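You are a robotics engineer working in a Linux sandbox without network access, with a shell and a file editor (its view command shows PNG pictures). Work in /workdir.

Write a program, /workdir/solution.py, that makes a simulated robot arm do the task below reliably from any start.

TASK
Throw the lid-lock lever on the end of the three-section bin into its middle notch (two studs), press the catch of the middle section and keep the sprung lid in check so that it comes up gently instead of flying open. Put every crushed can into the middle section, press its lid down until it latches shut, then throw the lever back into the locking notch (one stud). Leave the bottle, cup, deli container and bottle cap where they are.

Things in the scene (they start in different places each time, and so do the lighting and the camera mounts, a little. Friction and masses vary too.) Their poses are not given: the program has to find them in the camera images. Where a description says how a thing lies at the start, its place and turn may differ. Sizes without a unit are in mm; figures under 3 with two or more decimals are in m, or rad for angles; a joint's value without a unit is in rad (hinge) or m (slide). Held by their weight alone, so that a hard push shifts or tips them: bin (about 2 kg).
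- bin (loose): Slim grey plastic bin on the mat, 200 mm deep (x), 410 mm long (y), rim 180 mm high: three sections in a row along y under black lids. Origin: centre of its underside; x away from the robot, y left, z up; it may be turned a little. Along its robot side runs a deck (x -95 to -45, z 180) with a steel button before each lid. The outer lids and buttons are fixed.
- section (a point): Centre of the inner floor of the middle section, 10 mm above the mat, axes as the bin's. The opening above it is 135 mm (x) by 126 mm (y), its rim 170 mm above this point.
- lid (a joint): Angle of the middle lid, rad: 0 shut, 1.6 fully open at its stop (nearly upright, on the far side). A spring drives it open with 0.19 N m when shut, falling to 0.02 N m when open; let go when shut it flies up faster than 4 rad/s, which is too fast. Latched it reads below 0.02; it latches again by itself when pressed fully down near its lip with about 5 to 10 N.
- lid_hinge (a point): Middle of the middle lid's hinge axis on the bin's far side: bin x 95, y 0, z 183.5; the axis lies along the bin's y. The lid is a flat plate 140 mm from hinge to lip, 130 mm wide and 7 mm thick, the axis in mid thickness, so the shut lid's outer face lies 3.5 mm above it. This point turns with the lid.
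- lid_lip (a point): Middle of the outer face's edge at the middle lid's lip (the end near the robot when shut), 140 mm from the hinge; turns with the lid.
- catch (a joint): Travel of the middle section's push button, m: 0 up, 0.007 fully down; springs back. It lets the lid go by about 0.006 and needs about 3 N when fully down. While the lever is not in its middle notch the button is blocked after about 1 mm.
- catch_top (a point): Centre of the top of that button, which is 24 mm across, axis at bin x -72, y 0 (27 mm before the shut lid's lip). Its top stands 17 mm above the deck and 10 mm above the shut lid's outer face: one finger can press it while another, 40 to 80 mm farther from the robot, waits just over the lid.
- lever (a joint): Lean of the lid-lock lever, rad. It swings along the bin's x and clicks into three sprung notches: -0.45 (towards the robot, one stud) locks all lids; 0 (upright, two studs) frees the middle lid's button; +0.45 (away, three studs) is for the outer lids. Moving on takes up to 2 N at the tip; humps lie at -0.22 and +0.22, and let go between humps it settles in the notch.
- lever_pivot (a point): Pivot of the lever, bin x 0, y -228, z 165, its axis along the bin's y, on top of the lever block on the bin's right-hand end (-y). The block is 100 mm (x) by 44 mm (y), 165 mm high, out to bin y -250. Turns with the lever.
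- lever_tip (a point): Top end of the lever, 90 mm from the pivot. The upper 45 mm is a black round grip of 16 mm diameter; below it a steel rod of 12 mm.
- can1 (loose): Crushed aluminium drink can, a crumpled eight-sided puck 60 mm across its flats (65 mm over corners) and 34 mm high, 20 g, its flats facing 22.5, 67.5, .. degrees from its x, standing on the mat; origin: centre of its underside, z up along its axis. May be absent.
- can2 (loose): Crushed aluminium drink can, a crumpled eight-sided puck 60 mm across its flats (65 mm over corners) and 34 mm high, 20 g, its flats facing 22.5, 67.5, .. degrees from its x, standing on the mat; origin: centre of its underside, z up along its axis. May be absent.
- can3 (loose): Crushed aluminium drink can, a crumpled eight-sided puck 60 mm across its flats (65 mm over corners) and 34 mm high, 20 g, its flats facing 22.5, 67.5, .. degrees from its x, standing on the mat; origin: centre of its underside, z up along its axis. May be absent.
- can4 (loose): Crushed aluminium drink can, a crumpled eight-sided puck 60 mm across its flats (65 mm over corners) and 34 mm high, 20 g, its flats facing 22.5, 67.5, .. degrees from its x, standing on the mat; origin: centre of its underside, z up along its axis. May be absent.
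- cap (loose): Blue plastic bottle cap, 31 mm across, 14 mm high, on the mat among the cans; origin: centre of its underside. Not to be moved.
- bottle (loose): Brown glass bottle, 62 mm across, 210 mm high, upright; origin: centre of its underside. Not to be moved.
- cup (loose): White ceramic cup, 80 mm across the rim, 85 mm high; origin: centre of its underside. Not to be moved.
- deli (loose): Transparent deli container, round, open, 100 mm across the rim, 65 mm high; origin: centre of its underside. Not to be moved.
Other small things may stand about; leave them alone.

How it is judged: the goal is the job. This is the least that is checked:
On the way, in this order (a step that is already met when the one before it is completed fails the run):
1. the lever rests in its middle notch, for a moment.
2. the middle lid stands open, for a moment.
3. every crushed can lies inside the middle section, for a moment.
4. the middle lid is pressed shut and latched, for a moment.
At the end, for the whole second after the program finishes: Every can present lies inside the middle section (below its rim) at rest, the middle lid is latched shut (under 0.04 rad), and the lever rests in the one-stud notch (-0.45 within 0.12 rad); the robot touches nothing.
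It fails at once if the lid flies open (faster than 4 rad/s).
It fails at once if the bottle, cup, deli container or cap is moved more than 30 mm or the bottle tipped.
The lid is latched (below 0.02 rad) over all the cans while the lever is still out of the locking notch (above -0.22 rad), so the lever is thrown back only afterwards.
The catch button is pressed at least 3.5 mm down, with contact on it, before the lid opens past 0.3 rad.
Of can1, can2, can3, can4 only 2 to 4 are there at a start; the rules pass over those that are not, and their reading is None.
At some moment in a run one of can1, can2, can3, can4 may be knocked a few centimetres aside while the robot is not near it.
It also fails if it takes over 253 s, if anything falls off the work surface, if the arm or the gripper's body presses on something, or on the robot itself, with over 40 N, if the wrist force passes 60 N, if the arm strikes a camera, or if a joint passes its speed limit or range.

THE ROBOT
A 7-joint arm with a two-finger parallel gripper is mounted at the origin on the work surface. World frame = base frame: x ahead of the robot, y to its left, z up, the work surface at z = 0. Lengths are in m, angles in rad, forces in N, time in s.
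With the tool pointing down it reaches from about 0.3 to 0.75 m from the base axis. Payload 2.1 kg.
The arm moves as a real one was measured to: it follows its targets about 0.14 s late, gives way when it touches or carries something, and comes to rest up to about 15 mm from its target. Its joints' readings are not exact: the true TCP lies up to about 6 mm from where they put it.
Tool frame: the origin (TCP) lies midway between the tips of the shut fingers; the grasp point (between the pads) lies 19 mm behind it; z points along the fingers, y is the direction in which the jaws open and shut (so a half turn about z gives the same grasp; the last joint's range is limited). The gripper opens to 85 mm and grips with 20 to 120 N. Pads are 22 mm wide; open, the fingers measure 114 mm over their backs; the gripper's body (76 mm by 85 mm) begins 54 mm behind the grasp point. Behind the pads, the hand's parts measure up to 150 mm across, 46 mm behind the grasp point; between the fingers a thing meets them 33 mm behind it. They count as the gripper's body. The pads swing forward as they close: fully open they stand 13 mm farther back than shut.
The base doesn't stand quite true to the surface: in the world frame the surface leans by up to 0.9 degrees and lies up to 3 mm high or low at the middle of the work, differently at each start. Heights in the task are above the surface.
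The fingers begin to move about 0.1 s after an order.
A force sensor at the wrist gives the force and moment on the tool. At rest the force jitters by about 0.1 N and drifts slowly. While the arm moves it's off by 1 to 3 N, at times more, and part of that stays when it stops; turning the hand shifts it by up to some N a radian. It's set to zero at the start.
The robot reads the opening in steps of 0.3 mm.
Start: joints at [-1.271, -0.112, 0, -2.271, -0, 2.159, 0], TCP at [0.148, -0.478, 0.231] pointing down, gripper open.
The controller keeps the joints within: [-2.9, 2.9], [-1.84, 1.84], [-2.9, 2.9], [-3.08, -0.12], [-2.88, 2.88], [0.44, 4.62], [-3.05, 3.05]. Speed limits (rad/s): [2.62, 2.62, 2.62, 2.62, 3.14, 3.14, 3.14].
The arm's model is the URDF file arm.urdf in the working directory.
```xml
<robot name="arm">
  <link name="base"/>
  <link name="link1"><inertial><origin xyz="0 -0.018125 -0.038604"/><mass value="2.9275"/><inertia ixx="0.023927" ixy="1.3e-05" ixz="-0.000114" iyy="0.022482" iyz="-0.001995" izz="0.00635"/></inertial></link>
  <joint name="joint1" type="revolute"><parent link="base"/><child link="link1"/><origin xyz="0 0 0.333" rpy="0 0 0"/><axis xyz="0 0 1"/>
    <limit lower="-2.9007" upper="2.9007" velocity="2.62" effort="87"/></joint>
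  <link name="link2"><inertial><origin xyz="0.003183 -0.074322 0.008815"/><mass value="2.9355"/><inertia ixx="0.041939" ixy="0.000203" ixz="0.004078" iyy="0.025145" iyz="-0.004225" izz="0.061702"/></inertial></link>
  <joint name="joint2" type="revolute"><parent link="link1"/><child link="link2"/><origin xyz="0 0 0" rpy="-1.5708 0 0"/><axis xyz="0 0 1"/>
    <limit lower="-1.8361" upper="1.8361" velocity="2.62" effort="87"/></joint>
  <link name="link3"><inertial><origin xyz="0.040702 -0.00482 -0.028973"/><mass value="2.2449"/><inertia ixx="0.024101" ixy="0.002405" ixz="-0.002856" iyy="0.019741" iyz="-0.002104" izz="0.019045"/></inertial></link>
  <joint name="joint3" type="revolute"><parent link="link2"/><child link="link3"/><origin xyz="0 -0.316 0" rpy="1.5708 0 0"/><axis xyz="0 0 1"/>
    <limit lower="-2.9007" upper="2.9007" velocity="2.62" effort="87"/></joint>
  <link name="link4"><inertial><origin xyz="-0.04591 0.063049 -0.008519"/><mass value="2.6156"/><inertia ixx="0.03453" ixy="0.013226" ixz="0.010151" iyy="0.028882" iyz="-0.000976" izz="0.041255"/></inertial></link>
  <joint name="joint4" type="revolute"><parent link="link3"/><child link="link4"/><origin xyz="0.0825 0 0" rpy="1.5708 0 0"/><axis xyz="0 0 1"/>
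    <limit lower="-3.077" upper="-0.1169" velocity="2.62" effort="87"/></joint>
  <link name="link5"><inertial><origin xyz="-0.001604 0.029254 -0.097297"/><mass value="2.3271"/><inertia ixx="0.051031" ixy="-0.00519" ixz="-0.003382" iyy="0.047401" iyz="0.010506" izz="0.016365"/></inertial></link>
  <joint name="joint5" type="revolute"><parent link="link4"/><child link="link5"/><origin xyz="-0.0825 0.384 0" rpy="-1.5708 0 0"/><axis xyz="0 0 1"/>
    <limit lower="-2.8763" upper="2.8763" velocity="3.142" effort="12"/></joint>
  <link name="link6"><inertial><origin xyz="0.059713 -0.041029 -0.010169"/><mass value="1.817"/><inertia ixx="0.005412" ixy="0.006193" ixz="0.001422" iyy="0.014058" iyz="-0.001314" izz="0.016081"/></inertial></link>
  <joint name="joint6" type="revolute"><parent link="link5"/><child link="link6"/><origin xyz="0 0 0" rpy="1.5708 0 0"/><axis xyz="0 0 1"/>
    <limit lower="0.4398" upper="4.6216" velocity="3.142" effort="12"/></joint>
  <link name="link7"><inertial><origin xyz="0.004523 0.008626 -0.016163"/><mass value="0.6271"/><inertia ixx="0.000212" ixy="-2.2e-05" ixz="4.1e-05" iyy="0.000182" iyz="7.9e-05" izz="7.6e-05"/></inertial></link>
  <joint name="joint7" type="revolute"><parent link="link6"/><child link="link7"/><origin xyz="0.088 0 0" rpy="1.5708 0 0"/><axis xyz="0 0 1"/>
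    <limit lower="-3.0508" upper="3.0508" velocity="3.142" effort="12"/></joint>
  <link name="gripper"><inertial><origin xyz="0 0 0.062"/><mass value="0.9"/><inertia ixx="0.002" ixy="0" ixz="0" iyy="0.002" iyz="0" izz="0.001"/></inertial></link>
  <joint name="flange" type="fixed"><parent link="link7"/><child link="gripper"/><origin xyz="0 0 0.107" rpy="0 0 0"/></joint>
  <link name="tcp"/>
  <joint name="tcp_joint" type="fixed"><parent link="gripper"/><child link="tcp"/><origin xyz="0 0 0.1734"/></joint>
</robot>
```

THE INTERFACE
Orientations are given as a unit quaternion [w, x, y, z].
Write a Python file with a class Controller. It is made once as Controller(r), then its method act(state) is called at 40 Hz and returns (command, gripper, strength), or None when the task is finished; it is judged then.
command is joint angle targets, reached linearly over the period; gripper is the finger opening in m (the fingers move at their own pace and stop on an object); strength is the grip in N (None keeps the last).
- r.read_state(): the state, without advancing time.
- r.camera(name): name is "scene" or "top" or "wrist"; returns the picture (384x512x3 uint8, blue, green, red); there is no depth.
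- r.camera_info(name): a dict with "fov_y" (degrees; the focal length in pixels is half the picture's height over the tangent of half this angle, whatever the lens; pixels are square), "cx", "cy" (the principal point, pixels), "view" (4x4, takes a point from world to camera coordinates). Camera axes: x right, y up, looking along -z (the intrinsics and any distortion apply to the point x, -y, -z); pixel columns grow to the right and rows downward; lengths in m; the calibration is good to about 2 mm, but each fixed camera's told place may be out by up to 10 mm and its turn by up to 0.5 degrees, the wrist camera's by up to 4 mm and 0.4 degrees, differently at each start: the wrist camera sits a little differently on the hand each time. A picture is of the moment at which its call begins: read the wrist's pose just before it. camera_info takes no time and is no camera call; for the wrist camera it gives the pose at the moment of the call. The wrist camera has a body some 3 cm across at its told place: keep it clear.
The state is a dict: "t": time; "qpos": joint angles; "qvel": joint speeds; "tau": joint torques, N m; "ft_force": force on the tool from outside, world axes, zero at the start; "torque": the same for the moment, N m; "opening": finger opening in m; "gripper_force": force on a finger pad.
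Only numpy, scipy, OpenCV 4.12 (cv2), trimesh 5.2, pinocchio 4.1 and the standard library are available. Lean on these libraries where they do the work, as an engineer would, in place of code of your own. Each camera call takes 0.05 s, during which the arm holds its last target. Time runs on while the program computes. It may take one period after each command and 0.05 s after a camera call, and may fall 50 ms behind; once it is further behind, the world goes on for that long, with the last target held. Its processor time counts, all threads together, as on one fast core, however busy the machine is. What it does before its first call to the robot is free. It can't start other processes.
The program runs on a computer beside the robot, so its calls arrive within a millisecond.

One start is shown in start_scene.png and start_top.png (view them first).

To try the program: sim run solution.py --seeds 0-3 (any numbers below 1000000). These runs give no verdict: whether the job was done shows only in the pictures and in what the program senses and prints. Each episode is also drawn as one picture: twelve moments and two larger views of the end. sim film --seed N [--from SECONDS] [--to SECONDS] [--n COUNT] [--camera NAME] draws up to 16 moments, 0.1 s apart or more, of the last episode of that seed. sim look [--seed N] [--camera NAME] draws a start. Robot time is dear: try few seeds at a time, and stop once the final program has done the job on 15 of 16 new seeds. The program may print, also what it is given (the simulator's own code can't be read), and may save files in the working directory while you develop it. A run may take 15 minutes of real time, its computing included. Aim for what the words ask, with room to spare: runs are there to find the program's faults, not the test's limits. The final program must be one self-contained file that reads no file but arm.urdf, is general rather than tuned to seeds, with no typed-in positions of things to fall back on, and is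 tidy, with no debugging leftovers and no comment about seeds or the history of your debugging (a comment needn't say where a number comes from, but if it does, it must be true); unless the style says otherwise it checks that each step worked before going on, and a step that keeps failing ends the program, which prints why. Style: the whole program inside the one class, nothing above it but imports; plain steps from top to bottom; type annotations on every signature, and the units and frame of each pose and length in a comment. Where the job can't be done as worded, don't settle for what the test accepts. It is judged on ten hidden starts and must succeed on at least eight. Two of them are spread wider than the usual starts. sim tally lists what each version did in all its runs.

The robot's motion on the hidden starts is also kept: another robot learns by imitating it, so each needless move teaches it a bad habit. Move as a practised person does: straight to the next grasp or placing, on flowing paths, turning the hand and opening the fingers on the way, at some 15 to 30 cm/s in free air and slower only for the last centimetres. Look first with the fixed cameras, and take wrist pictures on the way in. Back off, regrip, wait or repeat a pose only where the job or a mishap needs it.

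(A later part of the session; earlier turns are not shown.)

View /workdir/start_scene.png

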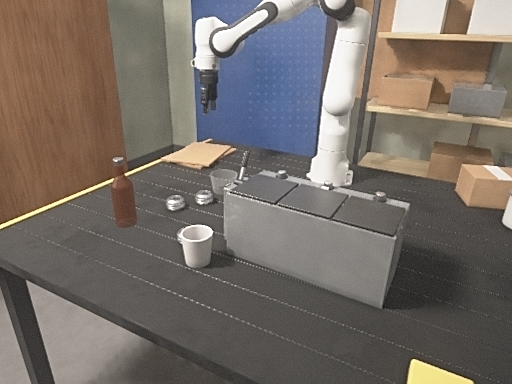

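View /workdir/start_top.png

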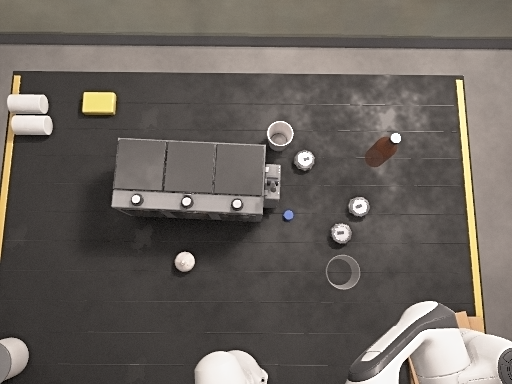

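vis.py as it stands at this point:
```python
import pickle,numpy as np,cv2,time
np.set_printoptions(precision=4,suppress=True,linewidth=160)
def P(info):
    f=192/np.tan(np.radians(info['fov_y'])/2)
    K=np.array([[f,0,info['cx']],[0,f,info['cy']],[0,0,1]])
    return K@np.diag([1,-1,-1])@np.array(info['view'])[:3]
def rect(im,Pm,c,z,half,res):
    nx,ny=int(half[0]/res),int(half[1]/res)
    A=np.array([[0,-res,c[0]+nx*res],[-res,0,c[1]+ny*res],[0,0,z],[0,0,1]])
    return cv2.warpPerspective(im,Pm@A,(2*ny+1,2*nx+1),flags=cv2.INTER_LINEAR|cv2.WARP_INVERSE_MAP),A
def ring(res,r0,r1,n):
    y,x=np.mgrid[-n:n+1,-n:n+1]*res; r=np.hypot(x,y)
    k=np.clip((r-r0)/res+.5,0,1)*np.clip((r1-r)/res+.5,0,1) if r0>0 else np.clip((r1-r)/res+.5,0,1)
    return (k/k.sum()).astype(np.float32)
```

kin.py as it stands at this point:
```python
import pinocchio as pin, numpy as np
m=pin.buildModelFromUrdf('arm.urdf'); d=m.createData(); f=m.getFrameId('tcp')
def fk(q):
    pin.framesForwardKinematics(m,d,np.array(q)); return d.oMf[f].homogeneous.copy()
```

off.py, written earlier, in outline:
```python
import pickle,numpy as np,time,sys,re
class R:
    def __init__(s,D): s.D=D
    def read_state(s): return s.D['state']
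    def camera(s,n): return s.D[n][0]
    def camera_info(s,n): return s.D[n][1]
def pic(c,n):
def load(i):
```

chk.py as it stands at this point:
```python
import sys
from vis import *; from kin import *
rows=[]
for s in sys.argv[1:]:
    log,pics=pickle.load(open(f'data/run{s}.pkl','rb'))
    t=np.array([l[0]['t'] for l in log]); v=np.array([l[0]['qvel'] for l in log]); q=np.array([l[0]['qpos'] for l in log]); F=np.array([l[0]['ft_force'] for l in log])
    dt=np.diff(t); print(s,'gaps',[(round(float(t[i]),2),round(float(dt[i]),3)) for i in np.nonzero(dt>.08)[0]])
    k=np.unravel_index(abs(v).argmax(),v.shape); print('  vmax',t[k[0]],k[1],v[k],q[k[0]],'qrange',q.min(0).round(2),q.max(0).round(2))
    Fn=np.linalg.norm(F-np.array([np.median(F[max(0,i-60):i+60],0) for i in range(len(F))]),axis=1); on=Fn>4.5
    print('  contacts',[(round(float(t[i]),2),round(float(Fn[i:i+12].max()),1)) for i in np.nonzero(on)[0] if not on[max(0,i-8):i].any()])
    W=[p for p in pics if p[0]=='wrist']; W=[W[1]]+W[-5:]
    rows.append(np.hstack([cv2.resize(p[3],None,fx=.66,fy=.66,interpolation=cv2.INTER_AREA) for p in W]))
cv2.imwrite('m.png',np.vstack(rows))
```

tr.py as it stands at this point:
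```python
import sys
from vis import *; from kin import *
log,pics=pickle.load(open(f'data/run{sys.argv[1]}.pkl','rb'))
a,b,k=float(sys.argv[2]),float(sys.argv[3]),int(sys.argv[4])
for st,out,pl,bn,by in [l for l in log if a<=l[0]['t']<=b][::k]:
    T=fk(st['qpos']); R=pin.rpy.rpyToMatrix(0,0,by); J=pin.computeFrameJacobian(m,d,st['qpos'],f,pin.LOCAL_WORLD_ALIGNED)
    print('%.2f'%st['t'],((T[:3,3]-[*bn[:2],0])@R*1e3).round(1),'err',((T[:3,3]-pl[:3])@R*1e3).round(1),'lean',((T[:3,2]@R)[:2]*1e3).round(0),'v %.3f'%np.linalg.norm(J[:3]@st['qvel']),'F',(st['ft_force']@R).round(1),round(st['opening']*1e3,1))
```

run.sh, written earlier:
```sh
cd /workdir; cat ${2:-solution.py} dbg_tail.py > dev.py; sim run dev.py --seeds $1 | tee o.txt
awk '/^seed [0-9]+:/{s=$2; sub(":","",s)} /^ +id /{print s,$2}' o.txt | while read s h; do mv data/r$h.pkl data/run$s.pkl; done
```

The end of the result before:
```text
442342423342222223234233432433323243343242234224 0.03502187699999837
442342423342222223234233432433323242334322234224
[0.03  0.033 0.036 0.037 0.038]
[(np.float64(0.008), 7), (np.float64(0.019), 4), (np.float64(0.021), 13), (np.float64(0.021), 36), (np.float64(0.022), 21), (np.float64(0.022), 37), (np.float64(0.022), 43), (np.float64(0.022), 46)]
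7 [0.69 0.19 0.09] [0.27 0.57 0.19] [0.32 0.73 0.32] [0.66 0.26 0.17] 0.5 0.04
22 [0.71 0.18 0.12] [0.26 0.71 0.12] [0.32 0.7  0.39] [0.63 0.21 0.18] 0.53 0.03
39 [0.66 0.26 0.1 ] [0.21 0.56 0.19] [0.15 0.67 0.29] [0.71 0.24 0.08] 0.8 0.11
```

```bash
cd /workdir; cat > chk.py <<'E'
import sys
from vis import *; from kin import *
import off
rows=[]
for s in sys.argv[1:]:
    log,pics=pickle.load(open(f'data/run{s}.pkl','rb'))
    t=np.array([l[0]['t'] for l in log]); v=np.array([l[0]['qvel'] for l in log]); q=np.array([l[0]['qpos'] for l in log]); F=np.array([l[0]['ft_force'] for l in log])
    dt=np.diff(t); print(s,'gaps',[(round(float(t[i]),2),round(float(dt[i]),3)) for i in np.nonzero(dt>.08)[0]])
    X=np.array([fk(x)[:3,3] for x in q]); E=np.linalg.norm(X-np.array([l[2][:3] for l in log]),axis=1); V=np.array([np.linalg.norm(pin.computeFrameJacobian(m,d,x,f,pin.LOCAL_WORLD_ALIGNED)[:3]@y) for x,y in zip(q,v)])
    print('  err50/95',np.percentile(E,[50,95]),'vmax %.2f'%V.max(),'still %.1f s'%((V<.01).sum()*.025))
    Fn=np.linalg.norm(F-np.array([np.median(F[max(0,i-60):i+60],0) for i in range(len(F))]),axis=1); on=Fn>4.5
    print('  contacts',[(round(float(t[i]),2),round(float(Fn[i:i+12].max()),1),round(float(X[i,2]),3)) for i in np.nonzero(on)[0] if not on[max(0,i-8):i].any()])
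    W=[p for p in pics if p[0]=='wrist']; o=[]
    for k in (1,-1):
        c,p=off.ctl(W[k]); c.lever_notch(p); o.append(c.fits.round(2))
    c,p=off.ctl(W[-2]); c.sight_button(p,0); c.lid_is_down(p); print('  lever',*o,'lid %.2f'%c.edge)
E
for s in 36 32 16 4; do bash run.sh $s; done; python3 chk.py 36 32 16 4; python3 tr.py 36 5.6 7.6 2
```

```text
seed 36: ran (41.53 s, 0.31 s of it while the program computed)
  peaks (forces smoothed over 0.04 s; joint_speed as a share of its limit): {'wrist_N': 14.35, 'joint_speed': 0.51}
  printed:
    0.07 cans 3 moved 
    0.38 detail 0.055
    2.80   sight [[0.0067 0.0061]] [0.78 0.28]
    5.28   sight [[-0.0011  0.0008]] [0.67 0.44]
    7.28 press z 0.191 F [-3.7 -1.8 13.8]
    9.07 detail 0.014
    9.15 cans 3 moved [0.01, 0.009, 0.009]
    9.15 grasp [ 0.509 -0.406  0.012 -0.023  0.    -0.   ] room [0.039]
    11.80   sight [[-0.0001  0.0001]] [0.89 0.3 ]
    12.12   sight [[-0.0001  0.0005]] [0.84 0.34]
    17.00 cans 2 moved [0.0, 0.0]
    17.60 grasp [ 0.424 -0.482  0.012 -0.32   0.    -0.   ] room [0.087]
    20.55   sight [[ 0.0004 -0.0007]] [0.89 0.3 ]
    20.88   sight [[0.0002 0.0003]] [0.88 0.28]
    26.12 cans 1 moved [0.0]
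    26.73 grasp [ 0.601 -0.162  0.012  0.733  0.312  0.281] room [0.023]
    28.43   sight [[-0.0041 -0.0014]] [0.74 0.36]
    28.75   sight [[-0.0011 -0.0003]] [0.73 0.27]
    29.60 holding True 0.06325
    31.65 holding True 0.06325
    32.73 cans 0 moved 
    36.98 press z 0.1844 F [-1.9 -1.   9.7]
    37.48   sight [[-0.0031  0.0031]] [0.75 0.34]
    id -69978
seed 36 drawn, picture: /workdir/pics/film_55_36.png
1 run
seed 32: ran (44.36 s, 0.56 s of it while the program computed)
  peaks (forces smoothed over 0.04 s; joint_speed as a share of its limit): {'wrist_N': 15.27, 'joint_speed': 0.5}
  printed:
    0.07 cans 3 moved 
    0.52 detail 0.060
    3.57   sight [[ 0.0029 -0.0117]] [0.89 0.27]
    6.04   sight [[-0.0049  0.0015]] [0.71 0.32]
    8.09 press z 0.1905 F [-1.5 -3.2 15. ]
    9.89 detail 0.015
    9.97 cans 3 moved [0.011, 0.011, 0.013]
    9.97 grasp [ 0.494 -0.053  0.011  0.283  0.     0.   ] room [0.085]
    12.12   sight [[ 0.0016 -0.0019]] [0.93 0.25]
    12.44   sight [[-0.0008  0.0001]] [0.89 0.46]
    16.82 cans 2 moved [0.0, 0.0]
    17.44 grasp [ 0.666 -0.246  0.011  0.406  0.     0.   ] room [0.033]
    20.27   sight [[ 0.0046 -0.0026]] [0.91 0.35]
    20.59   sight [[-0.0005 -0.0003]] [0.9  0.38]
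    25.72 cans 1 moved [0.0]
    26.32 grasp [ 0.584 -0.369  0.011  0.594 -0.166 -0.112] room [0.026]
    29.54   sight [[ 0.0051 -0.0046]] [0.88 0.28]
    29.87   sight [[-0.0004  0.0003]] [0.91 0.32]
    35.42 cans 0 moved 
    39.74 press z 0.1836 F [-0.7 -1.6 10.9]
    40.24   sight [[ 0.0019 -0.0015]] [0.79 0.37]
    id -13044
seed 32 drawn, picture: /workdir/pics/film_56_32.png
1 run
seed 16: ran (35.39 s, 0.67 s of it while the program computed)
  peaks (forces smoothed over 0.04 s; joint_speed as a share of its limit): {'wrist_N': 15.1, 'joint_speed': 0.43}
  printed:
    0.07 cans 2 moved 
    0.54 detail 0.076
    3.09   sight [[0.0083 0.0075]] [0.86 0.26]
    5.58   sight [[-0.0032  0.0003]] [0.69 0.33]
    7.60 press z 0.1904 F [-3.2 -3.4 15. ]
    9.40 detail 0.018
    9.55 cans 2 moved [0.011, 0.011]
    9.55 grasp [ 0.572 -0.254  0.011  0.219  0.     0.   ] room [0.055]
    12.05   sight [[0.0063 0.0045]] [0.9]
    12.38   sight [[-0.0012  0.0001]] [0.88 0.22]
    17.18 cans 1 moved [0.0]
    17.77 grasp [ 0.537 -0.425  0.011 -0.491  0.    -0.   ] room [0.026]
    20.88   sight [[0.0069 0.0014]] [0.87 0.25]
    21.20   sight [[-0.0005  0.0003]] [0.87 0.27]
    26.57 cans 0 moved 
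    30.77 press z 0.1836 F [-1.9 -1.  10.6]
    31.27   sight [[0.0029 0.004 ]] [0.81 0.26]
    id -84375
seed 16 drawn, picture: /workdir/pics/film_57_16.png
1 run
seed 4: ran (48.08 s, 0.6 s of it while the program computed)
  peaks (forces smoothed over 0.04 s; joint_speed as a share of its limit): {'wrist_N': 14.27, 'joint_speed': 0.51}
  printed:
    0.07 cans 4 moved 
    0.50 detail 0.036
    3.00   sight [[0.009  0.0029]] [0.9  0.27]
    5.47   sight [[-0.0027  0.0015]] [0.69 0.3 ]
    7.45 press z 0.192 F [-2.7 -2.4 13.7]
    9.25 detail 0.008
    9.32 cans 4 moved [0.009, 0.008, 0.009, 0.009]
    9.32 grasp [ 0.656 -0.279  0.013 -0.028  0.    -0.   ] room [0.025]
    11.60   sight [[ 0.0079 -0.0005]] [0.86 0.22]
    11.93   sight [[-0.0009  0.0002]] [0.86 0.24]
    16.57 cans 3 moved [0.0, 0.0, 0.0]
    17.18 grasp [ 0.529 -0.278  0.013  0.113  0.     0.   ] room [0.051]
    19.48   sight [[ 0.0062 -0.0021]] [0.88 0.22]
    19.80   sight [[-0.0009  0.0002]] [0.87 0.25]
    24.38 cans 2 moved [0.0, 0.0]
    24.98 grasp [ 0.369 -0.252  0.013  0.195  0.     0.   ] room [0.052]
    27.32   sight [[ 0.0045 -0.0047]] [0.83 0.2 ]
    27.65   sight [[-0.0008  0.0003]] [0.85 0.25]
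    32.27 cans 1 moved [0.0]
    32.88 grasp [ 0.628 -0.135  0.013  0.776  0.3    0.294] room [0.02]
    34.65   sight [[ 0.0039 -0.0014]] [0.83 0.25]
    34.98   sight [[-0.0013 -0.0005]] [0.73 0.25]
    39.05 cans 0 moved 
    43.35 press z 0.1847 F [-1.8 -1.6 10.4]
    43.85   sight [[-0.0013  0.0022]] [0.73 0.29]
    id -70798
seed 4 drawn, picture: /workdir/pics/film_58_4.png
1 run
36 gaps [(0.03, 0.3)]
  err50/95 [0.001 0.005] vmax 0.33 still 3.2 s
  contacts [(3.73, 5.1, 0.217), (6.6, 11.0, 0.189), (36.65, 9.1, 0.188), (39.15, 4.7, 0.229)]
  lever [0.15 0.63 0.23] [0.63 0.26 0.21] lid 0.03
32 gaps [(0.03, 0.442), (16.77, 0.125)]
  err50/95 [0.001 0.006] vmax 0.33 still 3.0 s
  contacts [(4.49, 5.2, 0.217), (7.39, 11.3, 0.189), (22.84, 4.7, 0.297), (30.62, 27.1, 0.011), (39.37, 8.9, 0.187), (41.94, 5.5, 0.229)]
  lever [0.27 0.66 0.22] [0.67 0.29 0.2 ] lid 0.08
16 gaps [(0.03, 0.467), (4.42, 0.133), (9.35, 0.15)]
  err50/95 [0.001 0.005] vmax 0.33 still 2.5 s
  contacts [(4.04, 5.2, 0.217), (6.9, 11.7, 0.189), (30.45, 9.4, 0.187)]
  lever [0.26 0.66 0.24] [0.78 0.26 0.13] lid 0.06
4 gaps [(0.03, 0.425)]
  err50/95 [0.001 0.005] vmax 0.33 still 3.7 s
  contacts [(3.95, 5.1, 0.218), (6.8, 10.4, 0.19), (43.0, 8.9, 0.188), (45.5, 5.1, 0.231)]
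  lever [0.27 0.66 0.17] [0.74 0.21 0.15] lid 0.07
5.60 [-44.2  -1.7 222.9] err [-1.2 -1.   0.5] lean [-82.  -3.] v 0.037 F [-0.3  1.1  0.4] 50.1
5.65 [-44.6  -0.8 221.8] err [-1.3 -0.7  0.8] lean [-82.  -3.] v 0.040 F [-0.3  0.3  1.4] 50.1
5.70 [-44.5  -0.7 219. ] err [-1.2 -0.7  1.3] lean [-83.  -3.] v 0.071 F [0.  0.2 0.4] 50.1
5.75 [-44.3  -0.7 215.2] err [-0.9 -0.7  1.5] lean [-83.  -3.] v 0.080 F [-0.2 -0.3 -0. ] 50.1
5.80 [-43.9  -0.6 211.2] err [-0.6 -0.6  1.4] lean [-83.  -3.] v 0.084 F [ 0.2  0.3 -0.7] 50.1
5.85 [-43.6  -0.4 207.3] err [-0.3 -0.4  1.3] lean [-84.  -3.] v 0.067 F [-0.1  0.2 -1.2] 50.1
5.90 [-43.4  -0.3 204.7] err [-0.  -0.3  0.8] lean [-84.  -3.] v 0.038 F [-0.4  0.1 -0.8] 50.1
5.95 [-43.2  -0.2 203.2] err [ 0.2 -0.2  0.2] lean [-84.  -3.] v 0.028 F [-0.5 -0.3 -0.2] 50.1
6.00 [-43.   -0.1 201.7] err [ 0.3 -0.1 -0.1] lean [-85.  -3.] v 0.035 F [-0.1 -0.2 -0.4] 50.1
6.05 [-42.9   0.  200. ] err [ 0.4  0.  -0.3] lean [-85.  -3.] v 0.035 F [-0.4 -0.  -0.3] 50.1
6.10 [-42.8   0.1 198.3] err [ 0.5  0.1 -0.4] lean [-85.  -2.] v 0.032 F [ 0.  -0.1  0.2] 50.1
6.15 [-42.8   0.2 196.7] err [ 0.5  0.2 -0.5] lean [-85.  -2.] v 0.032 F [ 0.1 -0.3  0. ] 50.1
6.20 [-42.8   0.2 195.2] err [ 0.5  0.2 -0.5] lean [-85.  -2.] v 0.029 F [-0.1 -0.4  0.1] 50.1
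6.25 [-42.8   0.2 193.9] err [ 0.5  0.2 -0.4] lean [-85.  -2.] v 0.023 F [ 0.  -0.2  1. ] 50.1
6.30 [-42.8   0.2 192.9] err [0.5 0.2 0.1] lean [-85.  -2.] v 0.019 F [-0.  -0.1  1.6] 50.1
6.35 [-42.8   0.2 192.1] err [0.5 0.2 0.8] lean [-85.  -1.] v 0.015 F [-0.3 -0.4  1.8] 50.1
6.40 [-42.8   0.2 191.4] err [0.5 0.2 1.6] lean [-84.  -1.] v 0.015 F [-0.8 -0.5  1.7] 50.1
6.45 [-42.9   0.2 190.6] err [0.5 0.2 2.4] lean [-84.  -1.] v 0.015 F [-0.9 -0.3  2.4] 50.1
6.50 [-42.9   0.2 189.9] err [0.5 0.2 3.2] lean [-83.  -1.] v 0.012 F [-0.9 -0.4  4.1] 50.1
6.55 [-42.9   0.2 189.4] err [0.5 0.2 4.2] lean [-82.  -0.] v 0.011 F [-0.7 -0.6  4.4] 50.1
6.60 [-42.9   0.2 189. ] err [0.5 0.2 5.2] lean [-81.  -0.] v 0.011 F [-1.3 -0.7  5.2] 50.1
6.65 [-42.9   0.2 188.5] err [0.5 0.2 6.2] lean [-81.   0.] v 0.009 F [-1.5 -0.7  5.9] 50.1
6.70 [-42.9   0.2 188. ] err [0.5 0.2 9.9] lean [-80.   1.] v 0.011 F [-1.6 -1.   8.3] 50.1
6.75 [-42.9   0.2 187.8] err [0.5 0.2 9.7] lean [-79.   1.] v 0.002 F [-3.1 -1.5 11.2] 50.1
6.80 [-42.9   0.2 187.9] err [0.5 0.2 9.8] lean [-79.   1.] v 0.003 F [-2.5 -1.3 10.5] 50.1
6.85 [-42.9   0.2 188. ] err [0.5 0.2 9.9] lean [-77.   1.] v 0.002 F [-1.7 -0.6  8.9] 50.1
6.90 [-42.9   0.3 188.1] err [0.4 0.3 9.7] lean [-68.   4.] v 0.007 F [-1.4 -2.2 10.3] 50.1
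6.95 [-42.8   0.3 188.4] err [0.4 0.3 9.5] lean [-54.   8.] v 0.009 F [-2.1 -2.  10.7] 50.1
7.00 [-42.7   0.3 188.8] err [0.5 0.3 9.4] lean [-39.  13.] v 0.008 F [-2.7 -1.6 11.6] 50.1
7.05 [-42.7   0.3 189.2] err [0.5 0.3 9.4] lean [-24.  17.] v 0.009 F [-2.3 -2.1 11.6] 50.1
7.10 [-42.6   0.3 189.6] err [0.5 0.3 9.3] lean [-8. 20.] v 0.010 F [-2.9 -2.2 12.5] 50.1
7.15 [-42.6   0.3 190.1] err [0.5 0.3 9.3] lean [ 9. 21.] v 0.008 F [-3.  -2.3 12.6] 50.1
7.20 [-42.5   0.3 190.6] err [0.5 0.3 9.3] lean [25. 20.] v 0.007 F [-3.1 -2.  12.6] 50.1
7.25 [-42.4   0.3 190.9] err [0.5 0.3 9.3] lean [37. 19.] v 0.005 F [-3.6 -2.4 13.4] 50.1
7.30 [-42.4   0.3 191. ] err [0.5 0.3 0. ] lean [41. 18.] v 0.003 F [-3.5 -1.7 13.7] 50.1
7.35 [-42.4   0.3 191.9] err [0.6 0.3 0.9] lean [42. 19.] v 0.018 F [-1.3 -1.1  4.2] 50.1
7.40 [-42.4   0.3 193. ] err [0.5 0.3 1.9] lean [41. 18.] v 0.031 F [ 0.4 -0.5  2.5] 50.1
7.45 [-42.4   0.4 195.6] err [0.8 0.4 3. ] lean [42. 19.] v 0.075 F [ 1.8 -0.7  0.4] 50.1
7.50 [-42.3   0.4 200.4] err [1.6 0.4 3.6] lean [42. 19.] v 0.113 F [ 0.4 -0.4 -1.1] 50.1
7.55 [-41.4   0.7 206.4] err [1.6 0.7 3.6] lean [43. 19.] v 0.123 F [ 0.8 -1.2  1. ] 50.1
7.60 [-40.2   1.  212.3] err [1.5 1.  3.1] lean [43. 18.] v 0.118 F [-0.  -0.5  1.2] 50.1
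```

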